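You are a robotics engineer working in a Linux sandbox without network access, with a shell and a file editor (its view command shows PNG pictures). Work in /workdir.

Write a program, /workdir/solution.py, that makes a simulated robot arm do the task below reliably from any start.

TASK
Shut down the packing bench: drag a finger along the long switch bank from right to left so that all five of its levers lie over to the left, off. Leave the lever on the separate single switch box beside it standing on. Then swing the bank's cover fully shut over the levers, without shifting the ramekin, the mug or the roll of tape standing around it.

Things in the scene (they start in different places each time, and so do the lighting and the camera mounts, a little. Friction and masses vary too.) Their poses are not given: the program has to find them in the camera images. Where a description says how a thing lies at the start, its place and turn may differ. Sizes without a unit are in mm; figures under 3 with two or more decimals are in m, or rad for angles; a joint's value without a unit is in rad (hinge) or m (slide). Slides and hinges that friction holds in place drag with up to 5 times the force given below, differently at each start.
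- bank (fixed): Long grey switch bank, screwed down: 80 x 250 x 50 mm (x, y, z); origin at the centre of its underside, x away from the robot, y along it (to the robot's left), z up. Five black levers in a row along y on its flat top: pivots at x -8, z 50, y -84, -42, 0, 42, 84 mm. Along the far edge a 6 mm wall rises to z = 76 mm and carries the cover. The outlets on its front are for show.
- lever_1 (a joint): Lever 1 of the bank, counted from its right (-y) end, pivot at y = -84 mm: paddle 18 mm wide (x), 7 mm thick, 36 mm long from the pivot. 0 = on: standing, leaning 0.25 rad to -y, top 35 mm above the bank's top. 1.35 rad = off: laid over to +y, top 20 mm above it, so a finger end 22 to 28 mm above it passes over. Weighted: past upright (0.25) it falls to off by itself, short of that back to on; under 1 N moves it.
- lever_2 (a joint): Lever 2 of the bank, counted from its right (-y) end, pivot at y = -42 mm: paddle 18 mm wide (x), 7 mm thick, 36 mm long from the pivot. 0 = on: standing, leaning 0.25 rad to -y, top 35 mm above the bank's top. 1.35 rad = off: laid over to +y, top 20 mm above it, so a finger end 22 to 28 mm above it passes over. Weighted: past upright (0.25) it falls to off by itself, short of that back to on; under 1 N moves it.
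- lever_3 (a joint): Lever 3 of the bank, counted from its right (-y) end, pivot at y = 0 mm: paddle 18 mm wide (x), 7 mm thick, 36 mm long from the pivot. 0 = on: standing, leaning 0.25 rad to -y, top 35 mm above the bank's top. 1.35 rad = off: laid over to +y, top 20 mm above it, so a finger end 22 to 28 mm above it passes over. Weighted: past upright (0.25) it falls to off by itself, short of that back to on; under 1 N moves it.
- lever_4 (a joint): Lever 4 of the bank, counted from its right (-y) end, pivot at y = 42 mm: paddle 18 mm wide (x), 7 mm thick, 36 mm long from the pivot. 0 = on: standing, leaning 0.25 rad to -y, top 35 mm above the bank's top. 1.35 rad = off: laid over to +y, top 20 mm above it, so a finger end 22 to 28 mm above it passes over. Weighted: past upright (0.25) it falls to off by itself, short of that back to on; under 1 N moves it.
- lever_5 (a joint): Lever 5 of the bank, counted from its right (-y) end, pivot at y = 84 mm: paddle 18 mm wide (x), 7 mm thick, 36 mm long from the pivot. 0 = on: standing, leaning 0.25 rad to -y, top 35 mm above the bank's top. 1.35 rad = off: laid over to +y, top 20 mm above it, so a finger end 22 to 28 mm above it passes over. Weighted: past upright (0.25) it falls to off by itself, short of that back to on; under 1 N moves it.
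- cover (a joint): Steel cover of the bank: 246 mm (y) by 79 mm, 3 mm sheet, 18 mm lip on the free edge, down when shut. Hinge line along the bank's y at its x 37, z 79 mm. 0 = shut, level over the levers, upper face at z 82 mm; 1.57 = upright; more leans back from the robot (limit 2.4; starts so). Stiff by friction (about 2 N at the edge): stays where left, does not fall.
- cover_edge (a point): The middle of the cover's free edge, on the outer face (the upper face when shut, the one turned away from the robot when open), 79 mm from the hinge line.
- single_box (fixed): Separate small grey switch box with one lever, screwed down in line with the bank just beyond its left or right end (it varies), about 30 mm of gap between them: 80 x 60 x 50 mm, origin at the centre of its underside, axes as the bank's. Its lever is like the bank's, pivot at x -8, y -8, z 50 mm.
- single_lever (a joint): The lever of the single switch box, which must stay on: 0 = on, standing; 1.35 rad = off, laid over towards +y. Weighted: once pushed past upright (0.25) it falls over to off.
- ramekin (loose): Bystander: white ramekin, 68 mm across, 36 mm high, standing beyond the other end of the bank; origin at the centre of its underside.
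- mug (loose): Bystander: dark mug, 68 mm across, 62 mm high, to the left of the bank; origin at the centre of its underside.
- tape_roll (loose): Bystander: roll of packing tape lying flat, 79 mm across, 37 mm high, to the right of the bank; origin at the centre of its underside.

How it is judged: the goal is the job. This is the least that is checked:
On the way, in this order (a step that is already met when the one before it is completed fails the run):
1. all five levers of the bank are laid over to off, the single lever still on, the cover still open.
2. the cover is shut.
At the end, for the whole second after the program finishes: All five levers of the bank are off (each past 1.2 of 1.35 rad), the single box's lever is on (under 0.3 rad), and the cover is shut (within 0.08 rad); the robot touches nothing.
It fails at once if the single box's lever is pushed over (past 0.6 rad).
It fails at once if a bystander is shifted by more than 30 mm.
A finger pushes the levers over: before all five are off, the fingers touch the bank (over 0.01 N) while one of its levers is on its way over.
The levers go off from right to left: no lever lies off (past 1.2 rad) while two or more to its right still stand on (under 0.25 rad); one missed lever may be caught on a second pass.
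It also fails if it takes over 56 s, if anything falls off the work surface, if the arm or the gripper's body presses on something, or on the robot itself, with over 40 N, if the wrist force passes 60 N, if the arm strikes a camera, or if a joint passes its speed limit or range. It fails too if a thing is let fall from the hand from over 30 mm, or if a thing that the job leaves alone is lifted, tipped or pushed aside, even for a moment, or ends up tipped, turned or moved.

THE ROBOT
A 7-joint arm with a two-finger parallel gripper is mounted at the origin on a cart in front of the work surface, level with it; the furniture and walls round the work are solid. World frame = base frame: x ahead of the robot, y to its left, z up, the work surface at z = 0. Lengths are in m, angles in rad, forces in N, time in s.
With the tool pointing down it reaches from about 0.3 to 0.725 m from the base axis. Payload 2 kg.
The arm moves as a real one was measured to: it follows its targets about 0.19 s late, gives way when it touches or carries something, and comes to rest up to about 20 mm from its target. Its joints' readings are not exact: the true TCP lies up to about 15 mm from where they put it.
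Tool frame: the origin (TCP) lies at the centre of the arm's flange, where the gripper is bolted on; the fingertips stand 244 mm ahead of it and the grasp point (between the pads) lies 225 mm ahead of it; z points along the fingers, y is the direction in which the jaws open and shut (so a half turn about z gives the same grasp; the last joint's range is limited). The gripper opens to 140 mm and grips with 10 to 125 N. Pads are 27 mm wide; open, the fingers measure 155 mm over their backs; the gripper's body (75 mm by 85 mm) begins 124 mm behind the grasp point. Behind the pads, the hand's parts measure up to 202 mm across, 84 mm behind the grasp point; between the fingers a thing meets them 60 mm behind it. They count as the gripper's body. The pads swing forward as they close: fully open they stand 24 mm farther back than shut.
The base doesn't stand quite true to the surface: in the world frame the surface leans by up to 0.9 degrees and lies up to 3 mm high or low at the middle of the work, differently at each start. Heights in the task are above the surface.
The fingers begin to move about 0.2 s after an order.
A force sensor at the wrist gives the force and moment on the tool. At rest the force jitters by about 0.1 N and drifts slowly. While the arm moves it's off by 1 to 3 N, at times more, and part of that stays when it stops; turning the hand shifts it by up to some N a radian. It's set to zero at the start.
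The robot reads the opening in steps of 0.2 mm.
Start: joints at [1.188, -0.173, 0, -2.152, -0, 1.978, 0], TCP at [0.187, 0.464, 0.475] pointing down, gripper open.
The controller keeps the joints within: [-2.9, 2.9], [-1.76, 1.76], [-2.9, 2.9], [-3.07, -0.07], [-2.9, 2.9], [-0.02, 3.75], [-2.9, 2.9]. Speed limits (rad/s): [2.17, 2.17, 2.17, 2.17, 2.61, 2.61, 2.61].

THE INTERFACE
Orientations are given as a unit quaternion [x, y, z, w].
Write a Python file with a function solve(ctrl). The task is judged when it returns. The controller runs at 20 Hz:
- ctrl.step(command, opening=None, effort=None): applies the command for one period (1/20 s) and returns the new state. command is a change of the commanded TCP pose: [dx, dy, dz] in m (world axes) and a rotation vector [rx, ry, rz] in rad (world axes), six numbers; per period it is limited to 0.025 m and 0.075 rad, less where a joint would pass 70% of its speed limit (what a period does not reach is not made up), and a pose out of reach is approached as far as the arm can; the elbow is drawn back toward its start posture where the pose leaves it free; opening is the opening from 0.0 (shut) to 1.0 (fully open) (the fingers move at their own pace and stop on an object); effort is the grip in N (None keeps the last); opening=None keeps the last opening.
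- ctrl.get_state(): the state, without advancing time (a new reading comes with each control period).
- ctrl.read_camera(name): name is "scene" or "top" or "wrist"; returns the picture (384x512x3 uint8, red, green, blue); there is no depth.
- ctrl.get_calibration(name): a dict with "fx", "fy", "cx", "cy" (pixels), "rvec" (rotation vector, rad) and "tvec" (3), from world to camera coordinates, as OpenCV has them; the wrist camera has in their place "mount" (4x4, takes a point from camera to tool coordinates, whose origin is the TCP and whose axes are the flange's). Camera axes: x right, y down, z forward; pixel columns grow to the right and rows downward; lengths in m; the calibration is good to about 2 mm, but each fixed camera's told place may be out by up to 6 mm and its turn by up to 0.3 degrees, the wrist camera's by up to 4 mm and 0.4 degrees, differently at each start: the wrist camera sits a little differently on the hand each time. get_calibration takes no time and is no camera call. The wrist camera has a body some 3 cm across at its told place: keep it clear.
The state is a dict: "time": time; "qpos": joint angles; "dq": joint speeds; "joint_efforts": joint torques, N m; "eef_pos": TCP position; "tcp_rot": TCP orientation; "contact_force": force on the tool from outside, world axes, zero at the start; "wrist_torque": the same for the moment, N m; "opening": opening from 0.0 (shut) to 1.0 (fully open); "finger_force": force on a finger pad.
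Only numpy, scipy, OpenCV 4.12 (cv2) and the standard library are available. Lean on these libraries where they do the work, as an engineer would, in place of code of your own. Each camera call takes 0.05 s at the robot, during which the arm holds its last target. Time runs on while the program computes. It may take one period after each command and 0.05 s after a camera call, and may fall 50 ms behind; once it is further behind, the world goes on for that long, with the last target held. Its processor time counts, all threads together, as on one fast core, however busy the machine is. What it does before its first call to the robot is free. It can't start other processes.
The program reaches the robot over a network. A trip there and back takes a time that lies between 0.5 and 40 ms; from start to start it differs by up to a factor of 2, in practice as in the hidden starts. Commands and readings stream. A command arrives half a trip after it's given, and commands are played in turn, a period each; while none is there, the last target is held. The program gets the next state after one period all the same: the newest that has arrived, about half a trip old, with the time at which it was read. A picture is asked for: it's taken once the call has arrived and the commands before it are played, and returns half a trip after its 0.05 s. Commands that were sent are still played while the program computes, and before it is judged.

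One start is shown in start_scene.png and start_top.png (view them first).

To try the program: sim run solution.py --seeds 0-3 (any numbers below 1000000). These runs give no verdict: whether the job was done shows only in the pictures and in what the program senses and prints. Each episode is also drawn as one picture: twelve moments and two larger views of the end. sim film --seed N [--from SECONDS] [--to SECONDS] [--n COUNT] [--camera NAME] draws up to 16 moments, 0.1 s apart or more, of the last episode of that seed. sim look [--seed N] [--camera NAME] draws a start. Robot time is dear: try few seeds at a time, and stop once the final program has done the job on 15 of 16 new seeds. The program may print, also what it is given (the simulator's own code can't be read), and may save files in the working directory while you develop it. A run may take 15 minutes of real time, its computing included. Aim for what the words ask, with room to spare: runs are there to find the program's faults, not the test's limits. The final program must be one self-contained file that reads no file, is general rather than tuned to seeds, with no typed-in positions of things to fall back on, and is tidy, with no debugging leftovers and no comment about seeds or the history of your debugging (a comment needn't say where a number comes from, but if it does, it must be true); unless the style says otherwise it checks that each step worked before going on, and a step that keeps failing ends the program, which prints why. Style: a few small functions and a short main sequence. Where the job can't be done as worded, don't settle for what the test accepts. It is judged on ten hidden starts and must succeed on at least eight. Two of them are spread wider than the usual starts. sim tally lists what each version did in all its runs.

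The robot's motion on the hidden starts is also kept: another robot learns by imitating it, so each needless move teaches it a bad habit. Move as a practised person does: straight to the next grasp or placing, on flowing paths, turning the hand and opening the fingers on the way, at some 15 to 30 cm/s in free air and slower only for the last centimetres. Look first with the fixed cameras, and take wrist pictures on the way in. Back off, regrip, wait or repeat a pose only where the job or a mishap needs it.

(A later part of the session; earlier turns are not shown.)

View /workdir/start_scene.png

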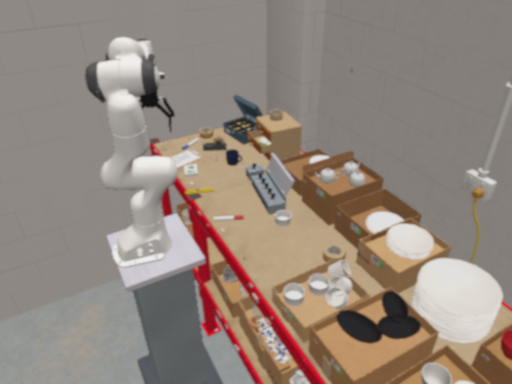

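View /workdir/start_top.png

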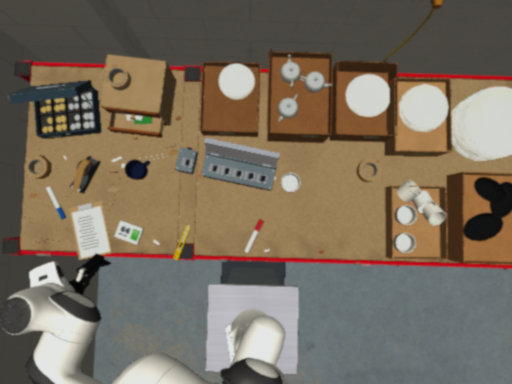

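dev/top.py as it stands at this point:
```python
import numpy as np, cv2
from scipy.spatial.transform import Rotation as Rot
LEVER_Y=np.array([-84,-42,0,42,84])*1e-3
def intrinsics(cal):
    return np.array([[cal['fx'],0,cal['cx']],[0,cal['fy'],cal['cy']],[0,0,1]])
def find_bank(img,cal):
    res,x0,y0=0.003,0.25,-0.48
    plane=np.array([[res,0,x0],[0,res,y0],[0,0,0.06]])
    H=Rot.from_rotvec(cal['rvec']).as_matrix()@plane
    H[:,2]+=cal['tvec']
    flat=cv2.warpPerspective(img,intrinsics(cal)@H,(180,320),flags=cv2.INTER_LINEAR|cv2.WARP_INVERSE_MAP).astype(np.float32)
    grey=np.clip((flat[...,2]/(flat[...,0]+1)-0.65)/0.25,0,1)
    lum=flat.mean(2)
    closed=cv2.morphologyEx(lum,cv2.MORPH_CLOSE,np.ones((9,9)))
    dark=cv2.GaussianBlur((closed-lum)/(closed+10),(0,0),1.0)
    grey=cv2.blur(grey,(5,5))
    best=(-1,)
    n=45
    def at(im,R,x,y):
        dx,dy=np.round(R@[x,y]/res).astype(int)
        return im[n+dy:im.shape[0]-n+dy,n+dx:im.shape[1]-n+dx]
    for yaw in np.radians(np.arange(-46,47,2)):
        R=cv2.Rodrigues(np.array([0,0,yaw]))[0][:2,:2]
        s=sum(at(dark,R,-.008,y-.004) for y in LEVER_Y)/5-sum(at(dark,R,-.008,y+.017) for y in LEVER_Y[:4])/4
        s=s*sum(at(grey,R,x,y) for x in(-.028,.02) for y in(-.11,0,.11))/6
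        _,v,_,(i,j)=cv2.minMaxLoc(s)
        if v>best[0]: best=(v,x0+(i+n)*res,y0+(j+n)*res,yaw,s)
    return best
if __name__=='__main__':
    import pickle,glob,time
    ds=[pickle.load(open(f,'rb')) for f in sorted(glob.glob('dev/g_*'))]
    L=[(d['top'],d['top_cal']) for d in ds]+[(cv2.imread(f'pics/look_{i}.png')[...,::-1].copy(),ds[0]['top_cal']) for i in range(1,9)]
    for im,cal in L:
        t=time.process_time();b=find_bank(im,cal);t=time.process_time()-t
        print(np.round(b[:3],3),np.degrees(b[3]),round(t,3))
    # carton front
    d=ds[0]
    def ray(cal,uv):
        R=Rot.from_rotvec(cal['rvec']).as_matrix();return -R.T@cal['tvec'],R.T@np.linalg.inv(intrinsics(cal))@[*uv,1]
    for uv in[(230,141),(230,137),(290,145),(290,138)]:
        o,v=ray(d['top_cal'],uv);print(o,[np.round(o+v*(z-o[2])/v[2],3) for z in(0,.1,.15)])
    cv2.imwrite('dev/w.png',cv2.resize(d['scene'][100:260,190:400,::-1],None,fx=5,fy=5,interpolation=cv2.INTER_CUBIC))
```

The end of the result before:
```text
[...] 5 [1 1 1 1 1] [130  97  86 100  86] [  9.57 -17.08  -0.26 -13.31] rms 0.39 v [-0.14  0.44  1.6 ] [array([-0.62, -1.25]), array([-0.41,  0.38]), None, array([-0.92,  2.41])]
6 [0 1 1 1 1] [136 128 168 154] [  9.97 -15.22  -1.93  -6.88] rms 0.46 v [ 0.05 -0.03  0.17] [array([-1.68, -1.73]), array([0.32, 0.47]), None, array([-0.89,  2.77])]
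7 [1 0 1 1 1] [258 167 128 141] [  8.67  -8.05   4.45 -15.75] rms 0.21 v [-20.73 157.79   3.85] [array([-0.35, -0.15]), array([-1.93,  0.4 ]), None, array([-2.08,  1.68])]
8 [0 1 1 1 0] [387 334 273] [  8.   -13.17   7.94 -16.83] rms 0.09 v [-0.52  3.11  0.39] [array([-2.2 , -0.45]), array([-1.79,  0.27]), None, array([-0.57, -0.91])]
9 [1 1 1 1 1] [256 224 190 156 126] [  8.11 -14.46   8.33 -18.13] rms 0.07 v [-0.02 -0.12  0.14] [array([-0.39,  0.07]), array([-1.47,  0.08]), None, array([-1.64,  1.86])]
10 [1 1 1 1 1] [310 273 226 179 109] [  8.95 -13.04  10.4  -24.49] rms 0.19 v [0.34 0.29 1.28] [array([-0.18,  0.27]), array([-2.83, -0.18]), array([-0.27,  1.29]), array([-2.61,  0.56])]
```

```bash
cd /workdir; python -c "
import pickle,numpy as np,cv2
np.set_printoptions(linewidth=250)
d=pickle.load(open('dev/e1_484.pkl','rb'))
im=d['pics'][6][0];print(np.median(im.max(2)[-20:,200:260]))
print(im.max(2)[202:234:2,396:424])
print(im.max(2)[202:234:2,320:342])
d=pickle.load(open('dev/e1_511.pkl','rb'))
im=d['pics'][6][0];print(np.median(im.max(2)[-20:,200:260]))
print(im.max(2)[194:226:2,408:436])
"
```

```text
21.0
[[166 165 165 165 165 165 166 166 170 172 172 172 171 172 171 171 171 170 170 169 170 169 169 170 170 170 169 169]
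 [165 164 165 165 165 158 153 152 153 154 153 152 153 154 155 154 162 166 164 164 165 164 164 164 164 165 164 164]
 [165 165 166 166 151 119 119 126 127 127 126 126 127 128 127 127 132 149 162 165 164 164 165 165 164 164 165 164]
 [165 163 166 166 133 114 125 131 133 132 131 131 133 134 134 133 137 159 166 164 163 164 163 164 165 164 165 165]
 [164 165 166 167 129 119 128 132 134 133 115  92  79  78  77  91 110 145 163 167 165 164 164 164 164 164 164 164]
 [163 165 166 166 125 118 130 132 128 110  83  72  72  73  76  73  73  75 106 136 160 166 165 164 165 164 164 162]
 [162 164 165 151 120 121 130 125 117  95  74  75  75  73  74  75  74  74  72  74  84 120 147 163 166 164 166 163]
 [163 165 166 139 115 126 132 125 117  91  72  73  72  75  75  73  76  77  78  79  80  77  83 130 161 165 164 164]
 [164 166 165 129 115 127 132 134 124  90  70  72  74  74  72  74  74  79  81  83  84  83  79  94 153 166 164 165]
 [164 166 165 123 116 128 131 135 115  81  69  70  70  74  74  72  75  78  81  83  84  78  83 122 159 166 163 165]
 [164 165 149 116 119 129 131 133 109  75  69  71  71  74  72  72  76  76  81  84  83  78  85 143 164 165 163 165]
 [164 164 164 155 150 151 152 153 150 119  83  68  70  71  72  73  77  80  82  84  81  79  92 154 166 164 164 165]
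 [163 163 163 163 163 163 163 163 166 165 154 120  81  67  68  71  76  78  80  82  82  77 104 155 166 164 165 166]
 [166 164 165 164 165 166 165 165 166 167 169 171 159 123  82  71  73  78  81  82  78  80 128 161 166 166 166 166]
 [166 166 166 165 165 165 166 166 166 166 167 166 170 171 157 121  89  78  76  77  82 119 159 169 166 166 165 164]
 [166 166 167 167 166 165 165 166 166 167 167 167 167 167 167 169 169 162 155 158 166 168 167 166 165 166 165 166]]
[[172 171 170 170 172 171 171 171 171 170 172 170 172 170 170 169 171 170 170 169 170 168]
 [169 168 167 168 167 152 140 139 145 148 147 147 146 147 147 146 151 163 167 166 166 166]
 [167 166 168 168 153 129 129 130 132 131 128 129 131 131 130 132 134 159 167 167 165 167]
 [167 167 168 168 146 128 130 134 136 134 125 122 131 137 135 133 133 158 167 166 165 166]
 [167 166 169 168 141 128 134 128  94  73  69  68  73 104 131 135 137 159 166 166 165 166]
 [167 166 168 168 133 124 133  99  68  65  68  69  66  69 113 134 139 161 166 166 166 165]
 [167 166 168 168 136 126 135  95  65  66  71  68  68  68  88 128 148 162 165 166 166 165]
 [166 167 168 168 136 128 127  89  67  69  73  75  73  73  75 121 151 164 166 166 165 165]
 [167 166 168 168 135 128 119  82  66  73  76  74  75  70  75 142 165 167 165 165 165 166]
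 [167 167 167 151 125 130 115  77  69  72  74  75  75  70  77 126 161 167 166 165 165 165]
 [167 167 167 151 128 131 107  72  66  71  73  75  76  69  76 123 160 166 165 165 165 165]
 [166 166 166 167 160 157 139  93  67  69  72  74  73  70  98 152 166 166 165 165 165 165]
 [166 166 166 166 166 166 152 101  67  69  73  74  71  71 120 160 166 165 166 165 165 164]
 [171 170 170 170 170 174 175 122  67  65  70  72  70  71 131 165 170 170 169 170 169 169]
 [169 168 168 169 169 171 174 161 124  85  70  72  84 117 161 171 168 168 169 169 168 169]
 [170 169 169 168 169 169 170 171 172 172 166 171 173 171 168 167 166 167 167 166 168 168]]
20.0
[[154 153 154 153 145 143 142 143 144 143 143 144 144 143 140 141 139 141 141 141 141 141 142 142 142 143 141 144]
 [146 147 148 149 148 149 148 149 149 149 149 149 148 148 148 147 147 147 146 146 147 146 146 145 146 145 145 143]
 [147 147 148 149 119  93  99 106 105 107  98  93  93  94  94  94 111 140 147 147 145 145 145 147 146 144 144 144]
 [148 149 151 150 100  79 105 112 110 111 111 108 108 108 110 108 115 142 148 147 146 147 146 145 145 145 143 145]
 [147 149 150 136  88  85 108 112 113 115  98  80  59  49  57  73 100 140 150 149 148 145 146 145 145 144 143 147]
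 [148 148 151 128  84  92 110 112 113 107  63  23  19  21  19  15  22  35  62 107 132 145 149 147 146 145 144 151]
 [148 149 150 114  78  99 113 110 108  83  40  20  21  22  24  22  20  23  20  15  28  48  79 115 141 146 145 159]
 [148 149 150 108  80 105 114 110 109  71  32  20  22  19  24  23  25  24  24  26  28  34  30  37  69 134 148 162]
 [148 149 149  99  80 106 110 109 112  72  24  23  24  21  22  22  19  23  27  31  33  36  41  38  54 133 150 166]
 [147 148 134  89  88 107 110 114 108  65  23  21  19  23  23  25  20  25  29  31  32  39  41  38  69 135 155 168]
 [148 148 120  80  97 111 110 114  94  52  23  25  21  21  22  24  22  26  30  31  34  37  40  42  88 137 161 170]
 [147 147 115  82  99 110 110 115 104  62  22  18  20  21  21  19  22  27  28  33  36  38  42  46 109 141 163 170]
 [146 148 148 143 141 141 142 141 143 136 113  77  35  18  19  21  25  25  29  34  35  39  35  55 132 154 167 170]
 [153 152 153 152 153 153 156 158 157 157 159 162 149 115  65  23  19  24  31  30  39  39  37  78 145 162 168 168]
 [173 172 172 172 172 173 173 171 171 171 172 172 173 175 170 138  90  51  31  25  34  35  64 150 173 172 169 168]
 [171 172 172 171 172 172 171 171 170 170 170 171 172 173 173 175 177 171 156 154 158 160 170 175 172 171 170 171]]
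```

```bash
cd /workdir; for s in $(seq 10 45); do sim look --seed $s --camera top; done | awk '{print $2}' > dev/looks.txt; cat > dev/dist.py <<'E'
from top import *
import pickle,glob
d=pickle.load(open(sorted(glob.glob('dev/g_*'))[0],'rb'));cal=d['top_cal']
S=cv2.SIFT_create();k0,d0=S.detectAndCompute(d['top'],None)
fs=[f'pics/look_{i}.png' for i in range(1,9)]+open('dev/looks.txt').read().split()
for s,f in enumerate(fs,2):
    im=cv2.imread(f)[...,::-1].copy();k,de=S.detectAndCompute(im,None)
    m=[a for a,b in cv2.BFMatcher().knnMatch(de,d0,2) if a.distance<.7*b.distance]
    H,_=cv2.findHomography(np.float32([k[a.queryIdx].pt for a in m]),np.float32([k0[a.trainIdx].pt for a in m]),cv2.RANSAC,1.5)
    v,x,y,a,_=find_bank(cv2.warpPerspective(im,H,(512,384)),cal)
    P=lambda u,w:np.round([x+u*np.cos(a)-w*np.sin(a),y+u*np.sin(a)+w*np.cos(a)],3)
    print(s,round(v,2),round(x,3),round(y,3),round(np.degrees(a)),'finger back at L/M/R',P(.132,.09),P(.132,0),P(.132,-.09))
# carton heights
def ray(cal,uv):
    R=Rot.from_rotvec(cal['rvec']).as_matrix();v=R.T@np.linalg.inv(intrinsics(cal))@[*uv,1];return -R.T@cal['tvec'],v
for n,uv in dict(leftc=(443,300),mid=(570,355),flap=(568,318),mid2=(710,465)).items():
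    o,v=ray(d['scene_cal'],(190+uv[0]/5,100+uv[1]/5));print(n,o+v*(.68-o[0])/v[0])
E
python dev/dist.py
```

```text
2 0.56 0.529 0.039 4 finger back at L/M/R [0.654 0.138] [0.661 0.048] [ 0.667 -0.042]
3 0.6 0.514 0.018 8 finger back at L/M/R [0.632 0.125] [0.645 0.036] [ 0.657 -0.053]
4 0.63 0.526 -0.066 -10 finger back at L/M/R [ 0.672 -0.   ] [ 0.656 -0.089] [ 0.64  -0.178]
5 0.58 0.523 0.054 -22 finger back at L/M/R [0.679 0.088] [0.645 0.005] [ 0.612 -0.079]
6 0.5 0.484 0.057 6 finger back at L/M/R [0.606 0.16 ] [0.615 0.071] [ 0.625 -0.019]
7 0.53 0.541 0.15 -22 finger back at L/M/R [0.697 0.184] [0.663 0.101] [0.63  0.017]
8 0.6 0.454 0.096 18 finger back at L/M/R [0.552 0.222] [0.58  0.137] [0.607 0.051]
9 0.62 0.514 -0.057 6 finger back at L/M/R [0.636 0.046] [ 0.645 -0.043] [ 0.655 -0.133]
10 0.57 0.448 -0.147 -34 finger back at L/M/R [ 0.608 -0.146] [ 0.557 -0.221] [ 0.507 -0.295]
11 0.5 0.571 0.048 -16 finger back at L/M/R [0.723 0.098] [0.698 0.012] [ 0.673 -0.075]
12 0.55 0.505 0.081 -20 finger back at L/M/R [0.66 0.12] [0.629 0.036] [ 0.598 -0.049]
13 0.54 0.538 -0.03 -8 finger back at L/M/R [0.681 0.041] [ 0.669 -0.048] [ 0.656 -0.137]
14 0.58 0.487 0.03 2 finger back at L/M/R [0.616 0.125] [0.619 0.035] [ 0.622 -0.055]
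15 0.49 0.475 0.063 -18 finger back at L/M/R [0.628 0.108] [0.601 0.022] [ 0.573 -0.063]
16 0.57 0.547 0.06 -12 finger back at L/M/R [0.695 0.121] [0.676 0.033] [ 0.657 -0.055]
17 0.55 0.538 -0.141 -2 finger back at L/M/R [ 0.673 -0.056] [ 0.67  -0.146] [ 0.667 -0.236]
18 0.54 0.469 0.138 -8 finger back at L/M/R [0.612 0.209] [0.6  0.12] [0.587 0.031]
19 0.5 0.538 0.078 2 finger back at L/M/R [0.667 0.173] [0.67  0.083] [ 0.673 -0.007]
20 0.53 0.511 0.036 14 finger back at L/M/R [0.617 0.155] [0.639 0.068] [ 0.661 -0.019]
21 0.53 0.493 -0.042 -34 finger back at L/M/R [ 0.653 -0.041] [ 0.602 -0.116] [ 0.552 -0.19 ]
22 0.64 0.487 -0.132 6 finger back at L/M/R [ 0.609 -0.029] [ 0.618 -0.118] [ 0.628 -0.208]
23 0.51 0.547 0.114 -2 finger back at L/M/R [0.682 0.199] [0.679 0.109] [0.676 0.019]
24 0.65 0.535 -0.084 10 finger back at L/M/R [0.649 0.028] [ 0.665 -0.061] [ 0.681 -0.15 ]
25 0.51 0.517 -0.045 -18 finger back at L/M/R [ 0.67 -0.  ] [ 0.643 -0.086] [ 0.615 -0.171]
26 0.57 0.529 -0.063 -4 finger back at L/M/R [0.667 0.018] [ 0.661 -0.072] [ 0.654 -0.162]
27 0.65 0.529 -0.162 6 finger back at L/M/R [ 0.651 -0.059] [ 0.66  -0.148] [ 0.67  -0.238]
28 0.51 0.52 0.186 -2 finger back at L/M/R [0.655 0.271] [0.652 0.181] [0.649 0.091]
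29 0.58 0.526 -0.108 -16 finger back at L/M/R [ 0.678 -0.058] [ 0.653 -0.144] [ 0.628 -0.231]
30 0.59 0.478 -0.06 -12 finger back at L/M/R [0.626 0.001] [ 0.607 -0.087] [ 0.588 -0.175]
31 0.65 0.484 -0.201 -16 finger back at L/M/R [ 0.636 -0.151] [ 0.611 -0.237] [ 0.586 -0.324]
32 0.58 0.535 0.084 12 finger back at L/M/R [0.645 0.199] [0.664 0.111] [0.683 0.023]
33 0.58 0.439 -0.033 -10 finger back at L/M/R [0.585 0.033] [ 0.569 -0.056] [ 0.553 -0.145]
34 0.48 0.49 0.078 -6 finger back at L/M/R [0.631 0.154] [0.621 0.064] [ 0.612 -0.025]
35 0.5 0.55 -0.045 -8 finger back at L/M/R [0.693 0.026] [ 0.681 -0.063] [ 0.668 -0.152]
36 0.53 0.463 0.03 -4 finger back at L/M/R [0.601 0.111] [0.595 0.021] [ 0.588 -0.069]
37 0.6 0.532 0.099 14 finger back at L/M/R [0.638 0.218] [0.66  0.131] [0.682 0.044]
38 0.55 0.49 0.054 18 finger back at L/M/R [0.588 0.18 ] [0.616 0.095] [0.643 0.009]
39 0.52 0.514 0.117 2 finger back at L/M/R [0.643 0.212] [0.646 0.122] [0.649 0.032]
40 0.52 0.466 0.006 -28 finger back at L/M/R [0.625 0.023] [ 0.583 -0.056] [ 0.54  -0.135]
41 0.46 0.511 0.135 28 finger back at L/M/R [0.585 0.276] [0.628 0.197] [0.67  0.118]
42 0.54 0.478 -0.045 0 finger back at L/M/R [0.61  0.045] [ 0.61  -0.045] [ 0.61  -0.135]
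43 0.65 0.463 -0.12 2 finger back at L/M/R [ 0.592 -0.025] [ 0.595 -0.115] [ 0.598 -0.205]
44 0.62 0.538 -0.066 2 finger back at L/M/R [0.667 0.029] [ 0.67  -0.061] [ 0.673 -0.151]
45 0.56 0.505 -0.063 -16 finger back at L/M/R [ 0.657 -0.013] [ 0.632 -0.099] [ 0.607 -0.186]
leftc [0.68       0.18188384 0.0943239 ]
mid [ 0.68       -0.02663368  0.13908604]
flap [ 0.68       -0.02203474  0.1734844 ]
mid2 [ 0.68       -0.22130816  0.13596366]
```

```bash
cd /workdir; cat > solution.py <<'E'
"""Sweep the switch bank's five levers off with the shut fingers, then push its cover shut.

Places are given in the bank's frame (x away from the robot, y to the left, z up), in metres.
A pose is a 4x4 matrix. "The tip" is the middle of the end of the shut fingers.
"""
from collections import deque

import cv2
import numpy as np
from scipy.optimize import least_squares
from scipy.spatial.transform import Rotation

PERIOD = 0.05
TIP = np.array([0, 0, 0.244])       # in the tool frame
PAD_HALF = 0.0135                   # half the width of a finger

LEVER_X, LEVER_Y, BANK_TOP = -0.008, 0.042 * np.arange(-2, 3), 0.050
ON, OFF = 0.0, 1.35
PADDLE_RADIUS = 0.024               # pivot to the middle of a lever's black part
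HINGE_X, HINGE_Z, COVER_WIDTH, SHEET, COVER_OPEN = 0.037, 0.079, 0.079, 0.003, 2.4

SWEEP_FROM, SWEEP_TO, SWEEP_Z = -0.135, 0.095, BANK_TOP + 0.026
OVER_COVER = 0.168                  # tip height that clears the open cover's lip
HOOK_DEPTH, HOOK_GAP = 0.019, 0.006  # the finger's reach below the cover's edge, its gap behind it
EASY_REACH = 0.635                  # the cover is pushed no farther ahead than this, if possible


class Failure(Exception):
    """A step of the job could not be done."""


# ---------------------------------------------------------------- geometry

def pose(position=(0, 0, 0), rotvec=(0, 0, 0)):
    matrix = np.eye(4)
    matrix[:3, :3] = cv2.Rodrigues(np.array(rotvec, float))[0]
    matrix[:3, 3] = position
    return matrix


def apply(matrix, points):
    return np.asarray(points) @ matrix[:3, :3].T + matrix[:3, 3]


def tool_pose(state):
    return pose(state["eef_pos"], Rotation.from_quat(state["tcp_rot"]).as_rotvec())


def intrinsics(cal):
    return np.array([[cal["fx"], 0, cal["cx"]], [0, cal["fy"], cal["cy"]], [0, 0, 1]])


def project(lens, camera, points):
    """Pixels of points, for a camera whose pose is given in the points' frame."""
    rays = apply(np.linalg.inv(camera), points) @ lens.T
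    return rays[:, :2] / rays[:, 2:]


def paddles(angle):
    """Middles of the five black paddles with the levers at this angle."""
    lean = angle - 0.25
    return np.array([(LEVER_X, y + PADDLE_RADIUS * np.sin(lean), BANK_TOP + PADDLE_RADIUS * np.cos(lean))
                     for y in LEVER_Y])


def cover_push_point(angle, y):
    """The tip's place with the upright finger against the outside of the cover at this angle."""
    past_upright = angle < np.pi / 2        # from here on the finger's end bears on the sheet
    radius = COVER_WIDTH - HOOK_DEPTH * past_upright
    x = HINGE_X - radius * np.cos(angle) + SHEET * np.sin(angle)
    z = HINGE_Z + radius * np.sin(angle) + SHEET * np.cos(angle)
    return np.array([x + PAD_HALF, y, z - HOOK_DEPTH * (not past_upright)])


# ---------------------------------------------------------------- vision

def find_bank(image, cal):
    """Rough pose of the bank from the top camera: a row of five dark spots on a grey slab."""
    cell, corner, border = 0.003, np.array([0.2, -0.54]), 45
    plane = np.array([[cell, 0, corner[0]], [0, cell, corner[1]], [0, 0, BANK_TOP + 0.01]])
    view = Rotation.from_rotvec(cal["rvec"]).as_matrix() @ plane
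    view[:, 2] += cal["tvec"]
    flat = cv2.warpPerspective(image, intrinsics(cal) @ view, (210, 360),
                               flags=cv2.INTER_LINEAR | cv2.WARP_INVERSE_MAP).astype(np.float32)
    grey = cv2.blur(np.clip((flat[..., 2] / (flat[..., 0] + 1) - 0.65) / 0.25, 0, 1), (5, 5))
    light = flat.mean(2)
    around = cv2.morphologyEx(light, cv2.MORPH_CLOSE, np.ones((9, 9)))
    dark = cv2.GaussianBlur((around - light) / (around + 10), (0, 0), 1.0)

    def mean_at(layer, yaw, points):
        shifts = np.round(apply(pose(rotvec=(0, 0, yaw)), points) / cell).astype(int) + border
        rows, cols = np.array(layer.shape) - 2 * border
        return sum(layer[j:j + rows, i:i + cols] for i, j, _ in shifts) / len(points)

    spots = paddles(ON)
    gaps = (spots[1:] + spots[:-1]) / 2
    slab = [(x, y, 0) for x in (-0.028, 0.02) for y in (-0.11, 0, 0.11)]
    fits = []
    for yaw in np.radians(np.arange(-60, 61, 2)):
        match = (mean_at(dark, yaw, spots) - mean_at(dark, yaw, gaps)) * mean_at(grey, yaw, slab)
        _, score, _, place = cv2.minMaxLoc(match)
        fits.append((score, yaw, place))
    score, yaw, place = max(fits)
    if score < 0.2:
        raise Failure("the top camera shows no switch bank")
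    return pose([*(corner + cell * (np.array(place) + border)), 0], (0, 0, yaw))


def trim_mount(image, lens, mount):
    """Shift the wrist camera's told place until the open pads' ends lie where the picture has them."""
    light = image.max(2).astype(np.float32)
    steps = np.arange(-10, 10.1, 0.2)
    shifts = np.stack(np.meshgrid(steps, steps), -1).reshape(-1, 1, 2)
    corners, seen = [], []
    for side in (-1, 1):
        edges = np.array([(x, side * 0.070, 0.220) for x in np.linspace(-0.011, 0.011, 16)]
                         + [(-PAD_HALF, side * y, 0.220) for y in np.linspace(0.071, 0.075, 6)])
        outward = 0.8 * np.array([(side, 0)] * 16 + [(0, -1)] * 6)
        pixels = project(lens, mount, edges) + shifts
        outside, inside = (cv2.remap(light, (pixels + d).astype(np.float32), None, cv2.INTER_CUBIC)
                           for d in (outward, -outward))
        corners.append(edges[0])
        seen.append(pixels[((outside - inside) / (inside.mean(1, keepdims=True) + 50)).sum(1).argmax(), 0])
    fit = least_squares(lambda d: (project(lens, pose(d) @ mount, corners) - seen).ravel(), np.zeros(3))
    return pose(fit.x) @ mount if np.linalg.norm(fit.x) < 0.009 else mount


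def find_paddles(image, expected, search):
    """Pixels of the paddles, the row lying within `search` pixels of where it is expected (NaN: not seen)."""
    light = image.max(2)
    patches = [cv2.getRectSubPix(light, (41, 41), tuple(np.clip(p, 0, (511, 383)))) for p in expected]
    black, grey = np.median([np.percentile(patch, (1, 65)) for patch in patches], axis=0)
    best, best_cost = np.full((5, 2), np.nan), np.inf
    for share in (0.38, 0.25):
        mask = cv2.morphologyEx(np.uint8(light < black + share * (grey - black)), cv2.MORPH_OPEN, np.ones((3, 3)))
        _, _, stats, blobs = cv2.connectedComponentsWithStats(mask)
        blobs = blobs[(stats[:, cv2.CC_STAT_AREA] > 40) & (stats[:, cv2.CC_STAT_AREA] < 700)]
        shifts = (blobs[None] - expected[:, None]).reshape(-1, 2)
        for shift in shifts[np.linalg.norm(shifts, axis=1) < search]:
            distance = np.linalg.norm(expected[:, None] + shift - blobs, axis=2)
            hit = distance.min(1) < 6
            cost = np.where(hit, distance.min(1), 12).sum() + (share < 0.3) * 2
            if cost < best_cost:
                best, best_cost = np.where(hit[:, None], blobs[distance.argmin(1)], np.nan), cost
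    return best


class Bank:
    """The bank's pose as the arm's own readings place it, refined with each wrist picture."""

    def __init__(self, ctrl):
        self.ctrl = ctrl
        self.rough = self.pose = find_bank(ctrl.read_camera("top"), ctrl.get_calibration("top"))
        cal = ctrl.get_calibration("wrist")
        self.lens = intrinsics(cal)
        self.mount = self.trimmed = trim_mount(ctrl.read_camera("wrist"), self.lens, cal["mount"])
        self.views = []

    def world(self, point):
        return apply(self.pose, point)

    def local(self, point):
        return apply(np.linalg.inv(self.pose), point)

    def look(self, angle, search):
        """Take a wrist picture; return the tool's pose and velocity at that moment and the paddles' pixels."""
        before = self.ctrl.get_state()
        image = self.ctrl.read_camera("wrist")
        after = self.ctrl.get_state()
        span = max(after["time"] - before["time"], PERIOD)
        start = tool_pose(before)
        motion = np.linalg.inv(start) @ tool_pose(after)
        share = 1 - PERIOD / span           # the picture is one period older than the reading after it
        tool = start @ pose(share * motion[:3, 3], share * cv2.Rodrigues(motion[:3, :3])[0].ravel())
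        expected = project(self.lens, tool @ self.mount, self.world(paddles(angle)))
        return tool, motion[:3, 3] / span, find_paddles(image, expected, search)

    def refine(self):
        """Add a picture of the standing levers and fit the bank's pose to all pictures so far."""
        view = self.look(ON, search=12 if self.views else 32)
        if np.isfinite(view[2][:, 0]).sum() < (4 if self.views else 5):
            return
        self.views.append(view)
        # Unknowns: the bank's shift and turn, the hand's unread turn about the tip, each picture's delay.
        spread = np.array([0.02] * 3 + [0.03, 0.005, 0.05] + [0.012] * 3 + [0.005] * len(self.views))

        def unpack(x):
            return self.rough @ pose(x[:3], x[3:6]), pose(TIP, x[6:9]) @ pose(-TIP) @ self.trimmed

        def misfit(scaled):
            x = scaled * spread
            bank, mount = unpack(x)
            points = apply(bank, standing)
            errors = [project(self.lens, tool @ pose(velocity * delay) @ mount, points) - pixels
                      for (tool, velocity, pixels), delay in zip(self.views, x[9:])]
            return np.r_[np.nan_to_num(errors).ravel() / 0.3, scaled]

        standing = paddles(ON)
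        fit = least_squares(misfit, np.zeros(len(spread)), method="lm", ftol=1e-4)
        self.pose, self.mount = unpack(fit.x * spread)

    def levers_off(self):
        return np.isfinite(self.look(OFF, search=7)[2]).all()


# ---------------------------------------------------------------- motion

class Arm:
    """Leads the tip through waypoints, rounding the corners and taking out the arm's friction and give."""

    LAG, GAIN, INTEGRAL_GAIN, TURN_RATE = 0.19, 0.4, 3.5, 0.8
    BLEND = np.array([1, 2, 3, 3, 3, 2, 1]) / 15

    def __init__(self, ctrl):
        self.ctrl = ctrl
        self.state = ctrl.get_state()
        self.flange = self.state["eef_pos"].copy()
        self.turn = self.heading = Rotation.from_quat(self.state["tcp_rot"])
        self.spin = np.zeros(3)
        self.trim = np.zeros(3)
        self.rest_force = np.zeros(3)
        self.restart()

    @property
    def tip(self):
        return apply(tool_pose(self.state), TIP)

    @property
    def force(self):
        return self.state["contact_force"] - self.rest_force

    def zero_force(self):
        self.rest_force = self.state["contact_force"].copy()

    def restart(self):
        """Drop what is left of the path and go on from where the tip is."""
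        self.path = deque([self.tip] * len(self.BLEND), maxlen=len(self.BLEND))
        self.sent = deque([(self.state["time"], *self.tip)], maxlen=12)

    def face(self, frame):
        """Turn, while moving, to point down with the jaws along the frame's y axis."""
        self.heading = Rotation.from_euler("xz", [np.pi, np.arctan2(frame[1, 0], frame[0, 0])])

    def step(self, point):
        self.state = self.ctrl.get_state()
        self.path.append(point)
        goal = self.BLEND @ np.array(self.path)
        now = self.state["time"]
        times, *axes = np.array(self.sent).T
        error = np.array([np.interp(now - self.LAG, times, axis) for axis in axes]) - self.tip
        self.sent.append((now, *goal))
        self.trim = np.clip(self.trim + self.INTEGRAL_GAIN * PERIOD * error, -0.05, 0.05)

        wanted = 2.5 * (self.heading * self.turn.inv()).as_rotvec()
        self.spin += 0.4 * (wanted / max(1, np.linalg.norm(wanted) / self.TURN_RATE) - self.spin)
        self.turn = Rotation.from_rotvec(self.spin * PERIOD) * self.turn
        shift = goal + self.trim + self.GAIN * error - self.turn.apply(TIP) - self.flange
        shift /= max(1, np.linalg.norm(shift) / 0.024)
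        self.flange += shift
        self.state = self.ctrl.step(np.r_[shift, self.spin * PERIOD], opening=0.0, effort=40)

    def move(self, points, speed, force_limit=12):
        """Run through world points without stopping at the last. False if the force limit cut it short."""
        points = np.vstack([self.path[-1], points])
        along = np.r_[0, np.cumsum(np.linalg.norm(np.diff(points, axis=0), axis=1))]
        for s in np.linspace(0, along[-1], max(1, round(along[-1] / speed / PERIOD)) + 1)[1:]:
            self.step(np.array([np.interp(s, along, axis) for axis in points.T]))
            if np.linalg.norm(self.force) > force_limit:
                self.restart()
                return False
        return True

    def finish(self, periods=8):
        for _ in range(periods):
            self.step(self.path[-1])


# ---------------------------------------------------------------- the job

def travel(arm, point, speed):
    if not arm.move(point, speed, force_limit=20):
        raise Failure("the hand met something in free air")


def approach(arm, bank):
    """Fly along the bank to above its right end, measuring it with the wrist camera on the way."""
    arm.face(bank.pose)
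    for point, speed in [((-0.030, 0.060, 0.180), 0.27), ((-0.020, -0.040, 0.155), 0.24),
                         ((LEVER_X, SWEEP_FROM, 0.125), 0.18), ((LEVER_X, SWEEP_FROM, 0.100), 0.07)]:
        travel(arm, bank.world(point), speed)
        bank.refine()
        arm.face(bank.pose)
    if len(bank.views) < 2:
        raise Failure("the wrist camera could not make out the five levers")


def sweep_levers(arm, bank):
    """Drag the tip over the levers from right to left, and look at them while rising."""
    for height in (SWEEP_Z, SWEEP_Z - 0.003, SWEEP_Z + 0.002):
        arm.zero_force()
        if arm.move(bank.world((LEVER_X, SWEEP_FROM, height)), 0.06):
            if arm.move(bank.world((LEVER_X, SWEEP_FROM + 0.03, height)), 0.06):
                arm.move(bank.world((LEVER_X, SWEEP_TO, height)), 0.10)
        y = bank.local(arm.path[-1])[1]
        arm.move(bank.world([(LEVER_X, y, 0.110), (0.030, y, 0.150), (0.070, y, OVER_COVER)]), 0.16, 40)
        if bank.levers_off():
            return
        print("not all levers are seen to be off")
        travel(arm, bank.world([(LEVER_X, SWEEP_FROM, 0.125), (LEVER_X, SWEEP_FROM, 0.100)]), 0.15)
    raise Failure("the levers are not all off after three passes")


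def push_places(bank):
    """Where along the cover to push: near the end of the sweep unless that is far ahead; else elsewhere."""
    places = np.linspace(SWEEP_TO, -0.105, 21)
    ahead = bank.world([cover_push_point(COVER_OPEN, y) + (HOOK_GAP, 0, 0) for y in places])[:, 0]
    best = places[np.argmin(np.maximum(ahead, EASY_REACH) - 0.03 * places)]
    return best, places[0] if best < 0 else places[-1], 0.0


def swing_cover(arm, bank, y):
    """Hook the finger behind the cover and lead it round its hinge. True if it ends pressed shut."""
    hook = cover_push_point(COVER_OPEN, y) + (HOOK_GAP, 0, 0)
    travel(arm, bank.world((hook[0], y, OVER_COVER - 0.008)), 0.16)
    arm.zero_force()
    if not arm.move(bank.world(hook), 0.06, force_limit=8):
        return False
    arm.finish(3)
    arc = [cover_push_point(angle, y) for angle in np.linspace(COVER_OPEN, 0, 25)]
    if not (arm.move(bank.world(arc[:-3]), 0.08, force_limit=35)
            and arm.move(bank.world(arc[-3:] + [arc[-1] - (0, 0, 0.005)]), 0.05, force_limit=35)):
        return False
    heights = deque(maxlen=4)
    for _ in range(30):
        arm.finish(1)
        heights.append(bank.local(arm.tip)[2] - arc[-1][2])
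        stalled = len(heights) == 4 and np.ptp(heights) < 0.0006 and arm.force[2] > 4
        if arm.force[2] > 25 or (stalled and heights[-1] < 0.0025):
            return heights[-1] < 0.003
    return False


def shut_cover(arm, bank):
    for y in push_places(bank):
        shut = swing_cover(arm, bank, y)
        arm.restart()
        x, y, _ = bank.local(arm.tip)
        arm.move(bank.world((x, y, 0.150 if shut else 0.190)), 0.16, force_limit=50)
        if shut:
            return
        print("the cover did not shut")
    raise Failure("the cover is not shut after three tries")


def solve(ctrl):
    try:
        bank = Bank(ctrl)
        arm = Arm(ctrl)
        approach(arm, bank)
        sweep_levers(arm, bank)
        shut_cover(arm, bank)
        arm.finish()
        print("done: levers off, cover shut")
    except Failure as reason:
        print("stopped:", reason)
E
cat > dev/wrap.py <<'E'

# ---- dev logging
import pickle as _pk, time as _tm
_solve=solve
_D=dict(steps=[],pics=[],marks=[])
_st=Arm.step
def _step(self,p):
    _st(self,p);_D['steps'].append((self.state,self.tip,self.sent[-1],self.trim.copy(),self.force))
Arm.step=_step
_fp=find_paddles
def find_paddles(im,e,s):
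    r=_fp(im,e,s);_D['pics'].append((im,e,s,r));return r
_rf=Bank.refine
def _refine(self):
    t=_tm.process_time();_rf(self);_D['bank']=self
    _D['marks'].append((len(_D['steps']),len(self.views),np.linalg.inv(self.rough)@self.pose,_tm.process_time()-t))
Bank.refine=_refine
_tmnt=trim_mount
def trim_mount(im,l,m):
    r=_tmnt(im,l,m);_D['first']=(im,m,r);return r
def solve(ctrl):
    try:_solve(ctrl)
    finally:
        b=_D.pop('bank');b.ctrl=None;_D['bank']=b.__dict__
        _D['end']=ctrl.read_camera('wrist');_D['endstate']=ctrl.get_state()
        n='%d_%d'%(b.rough[0,3]*1e3,b.rough[1,3]*1e3);print('log',n)
        _pk.dump(_D,open(f'/workdir/dev/log_{n}.pkl','wb'))
E
cat > dev/touch.py <<'E'

def sweep_levers(arm,bank):
    for y in(-.116,.112):
        if y>0:
            arm.move(bank.world([(-.008,-.116,.11),(-.008,y,.11)]),.12,50)
        arm.move(bank.world((-.008,y,.062)),.06);arm.finish(10);arm.zero_force()
        zs=[]
        for z in np.arange(.062,.04,-.0004):
            arm.step(bank.world((-.008,y,z)));zs.append((round(bank.local(arm.tip)[2]*1e3,1),round(arm.force[2],1)))
            if arm.force[2]>5:break
        print(y,np.round(bank.local(arm.tip)*1e3,1),np.array(zs[-14:]).tolist());arm.restart()
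    arm.move(bank.world((-.008,y,.12)),.1,50);arm.finish();raise Failure('touch')
E
cat solution.py dev/touch.py dev/wrap.py > dev/t.py; sim run dev/t.py --seeds 2-4
```

```text
seed 2: ran (16.37 s)
  peaks (forces smoothed over 0.04 s; joint_speed as a share of its limit): {'wrist_N': 2.37, 'joint_speed': 0.2}
  printed:
    -0.116 [  -7.9 -116.    42.9] [[48.2, -0.6], [47.7, -0.5], [47.1, -0.2], [46.5, -0.0], [46.0, -0.1], [45.6, -0.2], [45.2, 0.0], [44.9, -0.1], [44.6, -0.1], [44.3, -0.1], [44.0, -0.1], [43.6, 0.1], [43.3, -0.2], [42.9, -0.0]]
    0.112 [ -8.1 112.1  42.6] [[48.3, -0.2], [48.0, -0.0], [47.6, 0.1], [47.2, 0.1], [46.7, 0.0], [46.2, 0.1], [45.7, -0.0], [45.1, -0.1], [44.6, 0.0], [44.1, -0.1], [43.7, -0.2], [43.3, -0.5], [42.9, -0.2], [42.6, -0.3]]
    stopped: touch
    log 527_41
seed 3: ran (4.82 s)
  peaks (forces smoothed over 0.04 s; joint_speed as a share of its limit): {'wrist_N': 2.34, 'joint_speed': 0.2}
  printed:
    stopped: the wrist camera could not make out the five levers
    log 509_15
seed 4: ran (5.08 s)
  peaks (forces smoothed over 0.04 s; joint_speed as a share of its limit): {'wrist_N': 2.37, 'joint_speed': 0.22}
  printed:
    stopped: the wrist camera could not make out the five levers
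    log 518_-60
seed 2 drawn, picture: /workdir/pics/film_7_2.png
seed 3 drawn, picture: /workdir/pics/film_7_3.png
seed 4 drawn, picture: /workdir/pics/film_7_4.png
3 run
```

```bash
cd /workdir; cat > dev/show.py <<'E'
import pickle,sys,numpy as np,cv2
np.set_printoptions(precision=1,suppress=True,linewidth=200)
rows=[]
for n in sys.argv[1:]:
    D=pickle.load(open(f'dev/log_{n}.pkl','rb'))
    print(n,'mount',(D['first'][2]-D['first'][1])[:3,3]*1e3)
    for k,v,T,t in D['marks']:print(' ',k,v,T[:3,3]*1e3,cv2.Rodrigues(T[:3,:3])[0].ravel()*1e3,round(t,3))
    r=[]
    for im,e,s,f in D['pics'][:5]+[(D['end'],[],0,[])]*5:
        im=np.ascontiguousarray(im[...,::-1])
        for p in e:cv2.circle(im,tuple(np.int32(p)),1,(0,0,255),-1)
        for p in f:
            if np.isfinite(p[0]):cv2.circle(im,tuple(np.int32(p)),1,(0,255,0),-1)
        r.append(im[130:300,20:480])
    rows.append(np.vstack(r[:6]))
cv2.imwrite('dev/m.png',np.hstack(rows))
E
python dev/show.py 527_41 509_15 518_-60
```

View /workdir/dev/m.png

```text
527_41 mount [-4.1  0.6  1.2]
  35 1 [-49.4  16.9  28.8] [134.6  -0.2   3.7] 0.017
  44 2 [-42.5  10.4  51.1] [135.6  -0.1  38.8] 0.015
  55 2 [-42.5  10.4  51.1] [135.6  -0.1  38.8] 0.009
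  62 2 [-42.5  10.4  51.1] [135.6  -0.1  38.8] 0.007
509_15 mount [-1.2 -0.4  3.6]
  36 0 [ 0. -0.  0.] [0. 0. 0.] 0.013
  45 0 [ 0. -0.  0.] [0. 0. 0.] 0.01
  56 0 [ 0. -0.  0.] [0. 0. 0.] 0.006
  63 1 [ 7.1 -8.1 -1.2] [-13.1   0.  -14.3] 0.012
518_-60 mount [-0.4 -0.3 -1.4]
  41 0 [ 0. -0.  0.] [0. 0. 0.] 0.01
  50 0 [ 0. -0.  0.] [0. 0. 0.] 0.011
  61 0 [ 0. -0.  0.] [0. 0. 0.] 0.008
  68 1 [ 11.9 -13.1   5.6] [-14.7   0.1  13.1] 0.013
```

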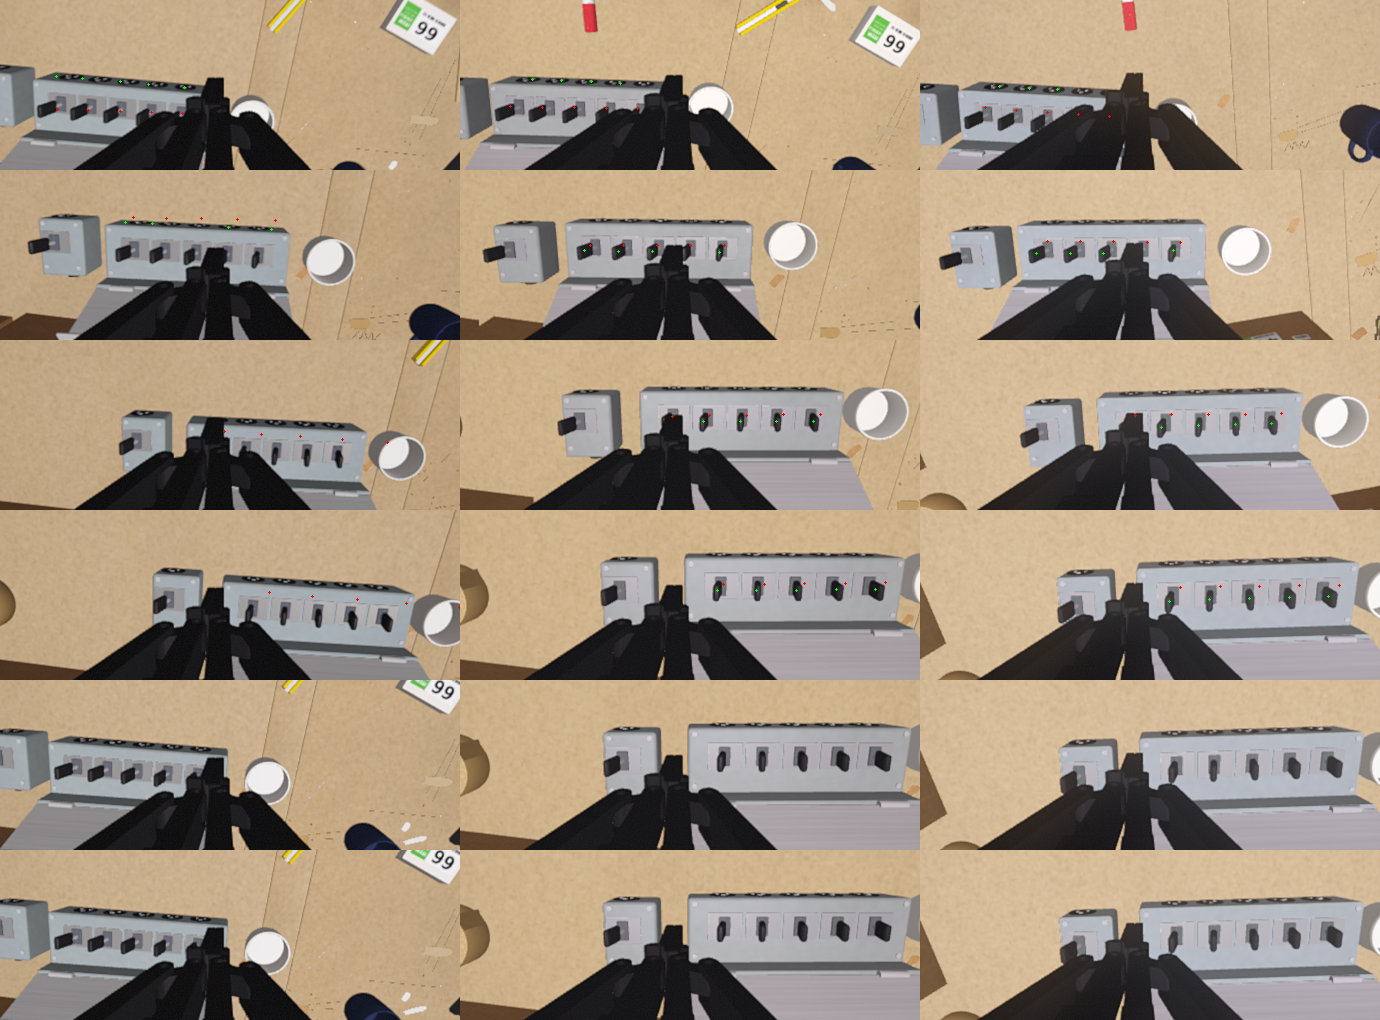

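```bash
cd /workdir; python - <<'E'
s=open('solution.py').read()
s=s.replace("""        blobs = blobs[(stats[:, cv2.CC_STAT_AREA] > 40) & (stats[:, cv2.CC_STAT_AREA] < 700)]
""","""        _, _, width, height, area = stats.T
        blobs = blobs[(area > 40) & (area < 700) & (height > 11) & (width < 1.9 * height)]  # not the flat outlets
""")
s=s.replace("""search=12 if self.views else 32)
        if np.isfinite(view[2][:, 0]).sum() < (4 if self.views else 5):
""","""search=12 if self.views else 26)
        seen = np.isfinite(view[2][:, 0])
        if seen.sum() < 4 or not (self.views or seen[0] and seen[-1]):  # both ends fix which lever is which
""")
s=s.replace("""    for point, speed in [((-0.030, 0.060, 0.180), 0.27), ((-0.020, -0.040, 0.155), 0.24),
                         ((LEVER_X, SWEEP_FROM, 0.125), 0.18), ((LEVER_X, SWEEP_FROM, 0.100), 0.07)]:
        travel(arm, bank.world(point), speed)
""","""    start = bank.local(arm.tip)
    bend, end = np.array([0.015, 0.2, 0.195]), np.array([0.012, 0.010, 0.170])
    curve = [(1 - s) ** 2 * start + 2 * s * (1 - s) * bend + s ** 2 * end for s in np.linspace(0, 1, 20)]
    for point, speed in [(curve, 0.27), ((0.010, -0.060, 0.152), 0.22),
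                         ((LEVER_X, SWEEP_FROM, 0.125), 0.17), ((LEVER_X, SWEEP_FROM, 0.100), 0.07)]:
        travel(arm, bank.world(point), speed)
""")
open('solution.py','w').write(s)
E
cat solution.py dev/touch.py dev/wrap.py > dev/t.py; sim run dev/t.py --seeds 2-5
```

```text
seed 2: ran (14.07 s)
  peaks (forces smoothed over 0.04 s; joint_speed as a share of its limit): {'wrist_N': 6.88, 'joint_speed': 0.19}
  printed:
    -0.116 [  -6.5 -116.1   54.2] [[57.8, 0.6], [57.8, 0.7], [57.8, 0.8], [57.7, 0.8], [57.7, 0.6], [57.7, 0.8], [57.7, 0.6], [57.7, 0.7], [57.6, 0.8], [57.4, 0.8], [56.8, 0.7], [56.1, 0.6], [55.0, 0.5], [54.2, 9.9]]
    0.112 [ -7.6 111.9  55.8] [[59.4, 0.2], [59.5, 0.2], [59.5, 0.3], [59.5, 0.4], [59.3, 0.6], [58.9, 0.6], [58.2, 0.8], [57.3, 0.6], [56.3, 0.7], [55.8, 3.3], [55.8, 4.1], [55.8, 4.0], [55.8, 4.3], [55.8, 5.3]]
    stopped: touch
    log 527_41
seed 3: ran (14.07 s)
  peaks (forces smoothed over 0.04 s; joint_speed as a share of its limit): {'wrist_N': 7.3, 'joint_speed': 0.2}
  printed:
    -0.116 [  -6.4 -116.4   54.2] [[57.9, -0.1], [57.9, -0.3], [57.9, -0.2], [57.9, -0.1], [57.9, 0.0], [57.8, 0.2], [57.6, 0.2], [57.1, 0.2], [56.5, 0.1], [55.6, 0.0], [54.5, 0.3], [54.3, 3.0], [54.3, 4.9], [54.2, 5.7]]
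    0.112 [ -7.7 112.   54.8] [[59.3, -0.0], [59.3, -0.1], [59.3, -0.1], [59.3, -0.1], [59.3, -0.2], [59.3, -0.2], [59.4, -0.3], [59.4, 0.1], [59.2, -0.0], [58.8, -0.2], [58.1, -0.3], [57.1, -0.0], [56.0, 0.1], [54.8, 6.3]]
    stopped: touch
    log 509_15
seed 4: ran (14.72 s)
  peaks (forces smoothed over 0.04 s; joint_speed as a share of its limit): {'wrist_N': 6.93, 'joint_speed': 0.2}
  printed:
    -0.116 [  -7.6 -115.8   54.2] [[57.8, 0.5], [57.7, 0.5], [57.7, 0.7], [57.7, 0.6], [57.6, 0.5], [57.6, 0.6], [57.6, 0.8], [57.4, 0.9], [57.1, 0.9], [56.4, 0.6], [55.5, 0.8], [54.5, 0.5], [54.3, 3.2], [54.2, 5.4]]
    0.112 [ -9.  111.5  54.4] [[58.7, -0.2], [58.6, -0.1], [58.3, -0.1], [57.8, -0.1], [57.3, -0.1], [56.6, 0.0], [56.0, -0.0], [55.3, -0.0], [54.6, 0.0], [54.5, 3.4], [54.5, 4.1], [54.5, 4.5], [54.4, 4.7], [54.4, 5.1]]
    stopped: touch
    log 518_-60
seed 5: ran (13.92 s)
  peaks (forces smoothed over 0.04 s; joint_speed as a share of its limit): {'wrist_N': 6.5, 'joint_speed': 0.23}
  printed:
    -0.116 [  -8.6 -115.9   53.4] [[59.3, 0.3], [59.3, 0.2], [59.3, 0.3], [59.3, 0.4], [59.2, 0.4], [58.9, 0.5], [58.6, 0.4], [58.1, 0.5], [57.4, 0.2], [56.6, 0.4], [55.8, 0.4], [54.9, -0.1], [54.0, 0.1], [53.4, 10.8]]
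    0.112 [ -8.  111.7  56.8] [[59.3, -0.0], [59.1, 0.3], [58.9, 0.1], [58.4, 0.0], [57.9, 0.0], [57.3, 0.1], [56.9, 4.3], [56.9, 1.4], [56.9, 2.1], [56.9, 2.3], [56.9, 3.0], [56.9, 3.8], [56.8, 4.6], [56.8, 5.3]]
    stopped: touch
    log 518_56
seed 2 drawn, picture: /workdir/pics/film_11_2.png
seed 3 drawn, picture: /workdir/pics/film_11_3.png
seed 4 drawn, picture: /workdir/pics/film_11_4.png
seed 5 drawn, picture: /workdir/pics/film_11_5.png
4 run
```

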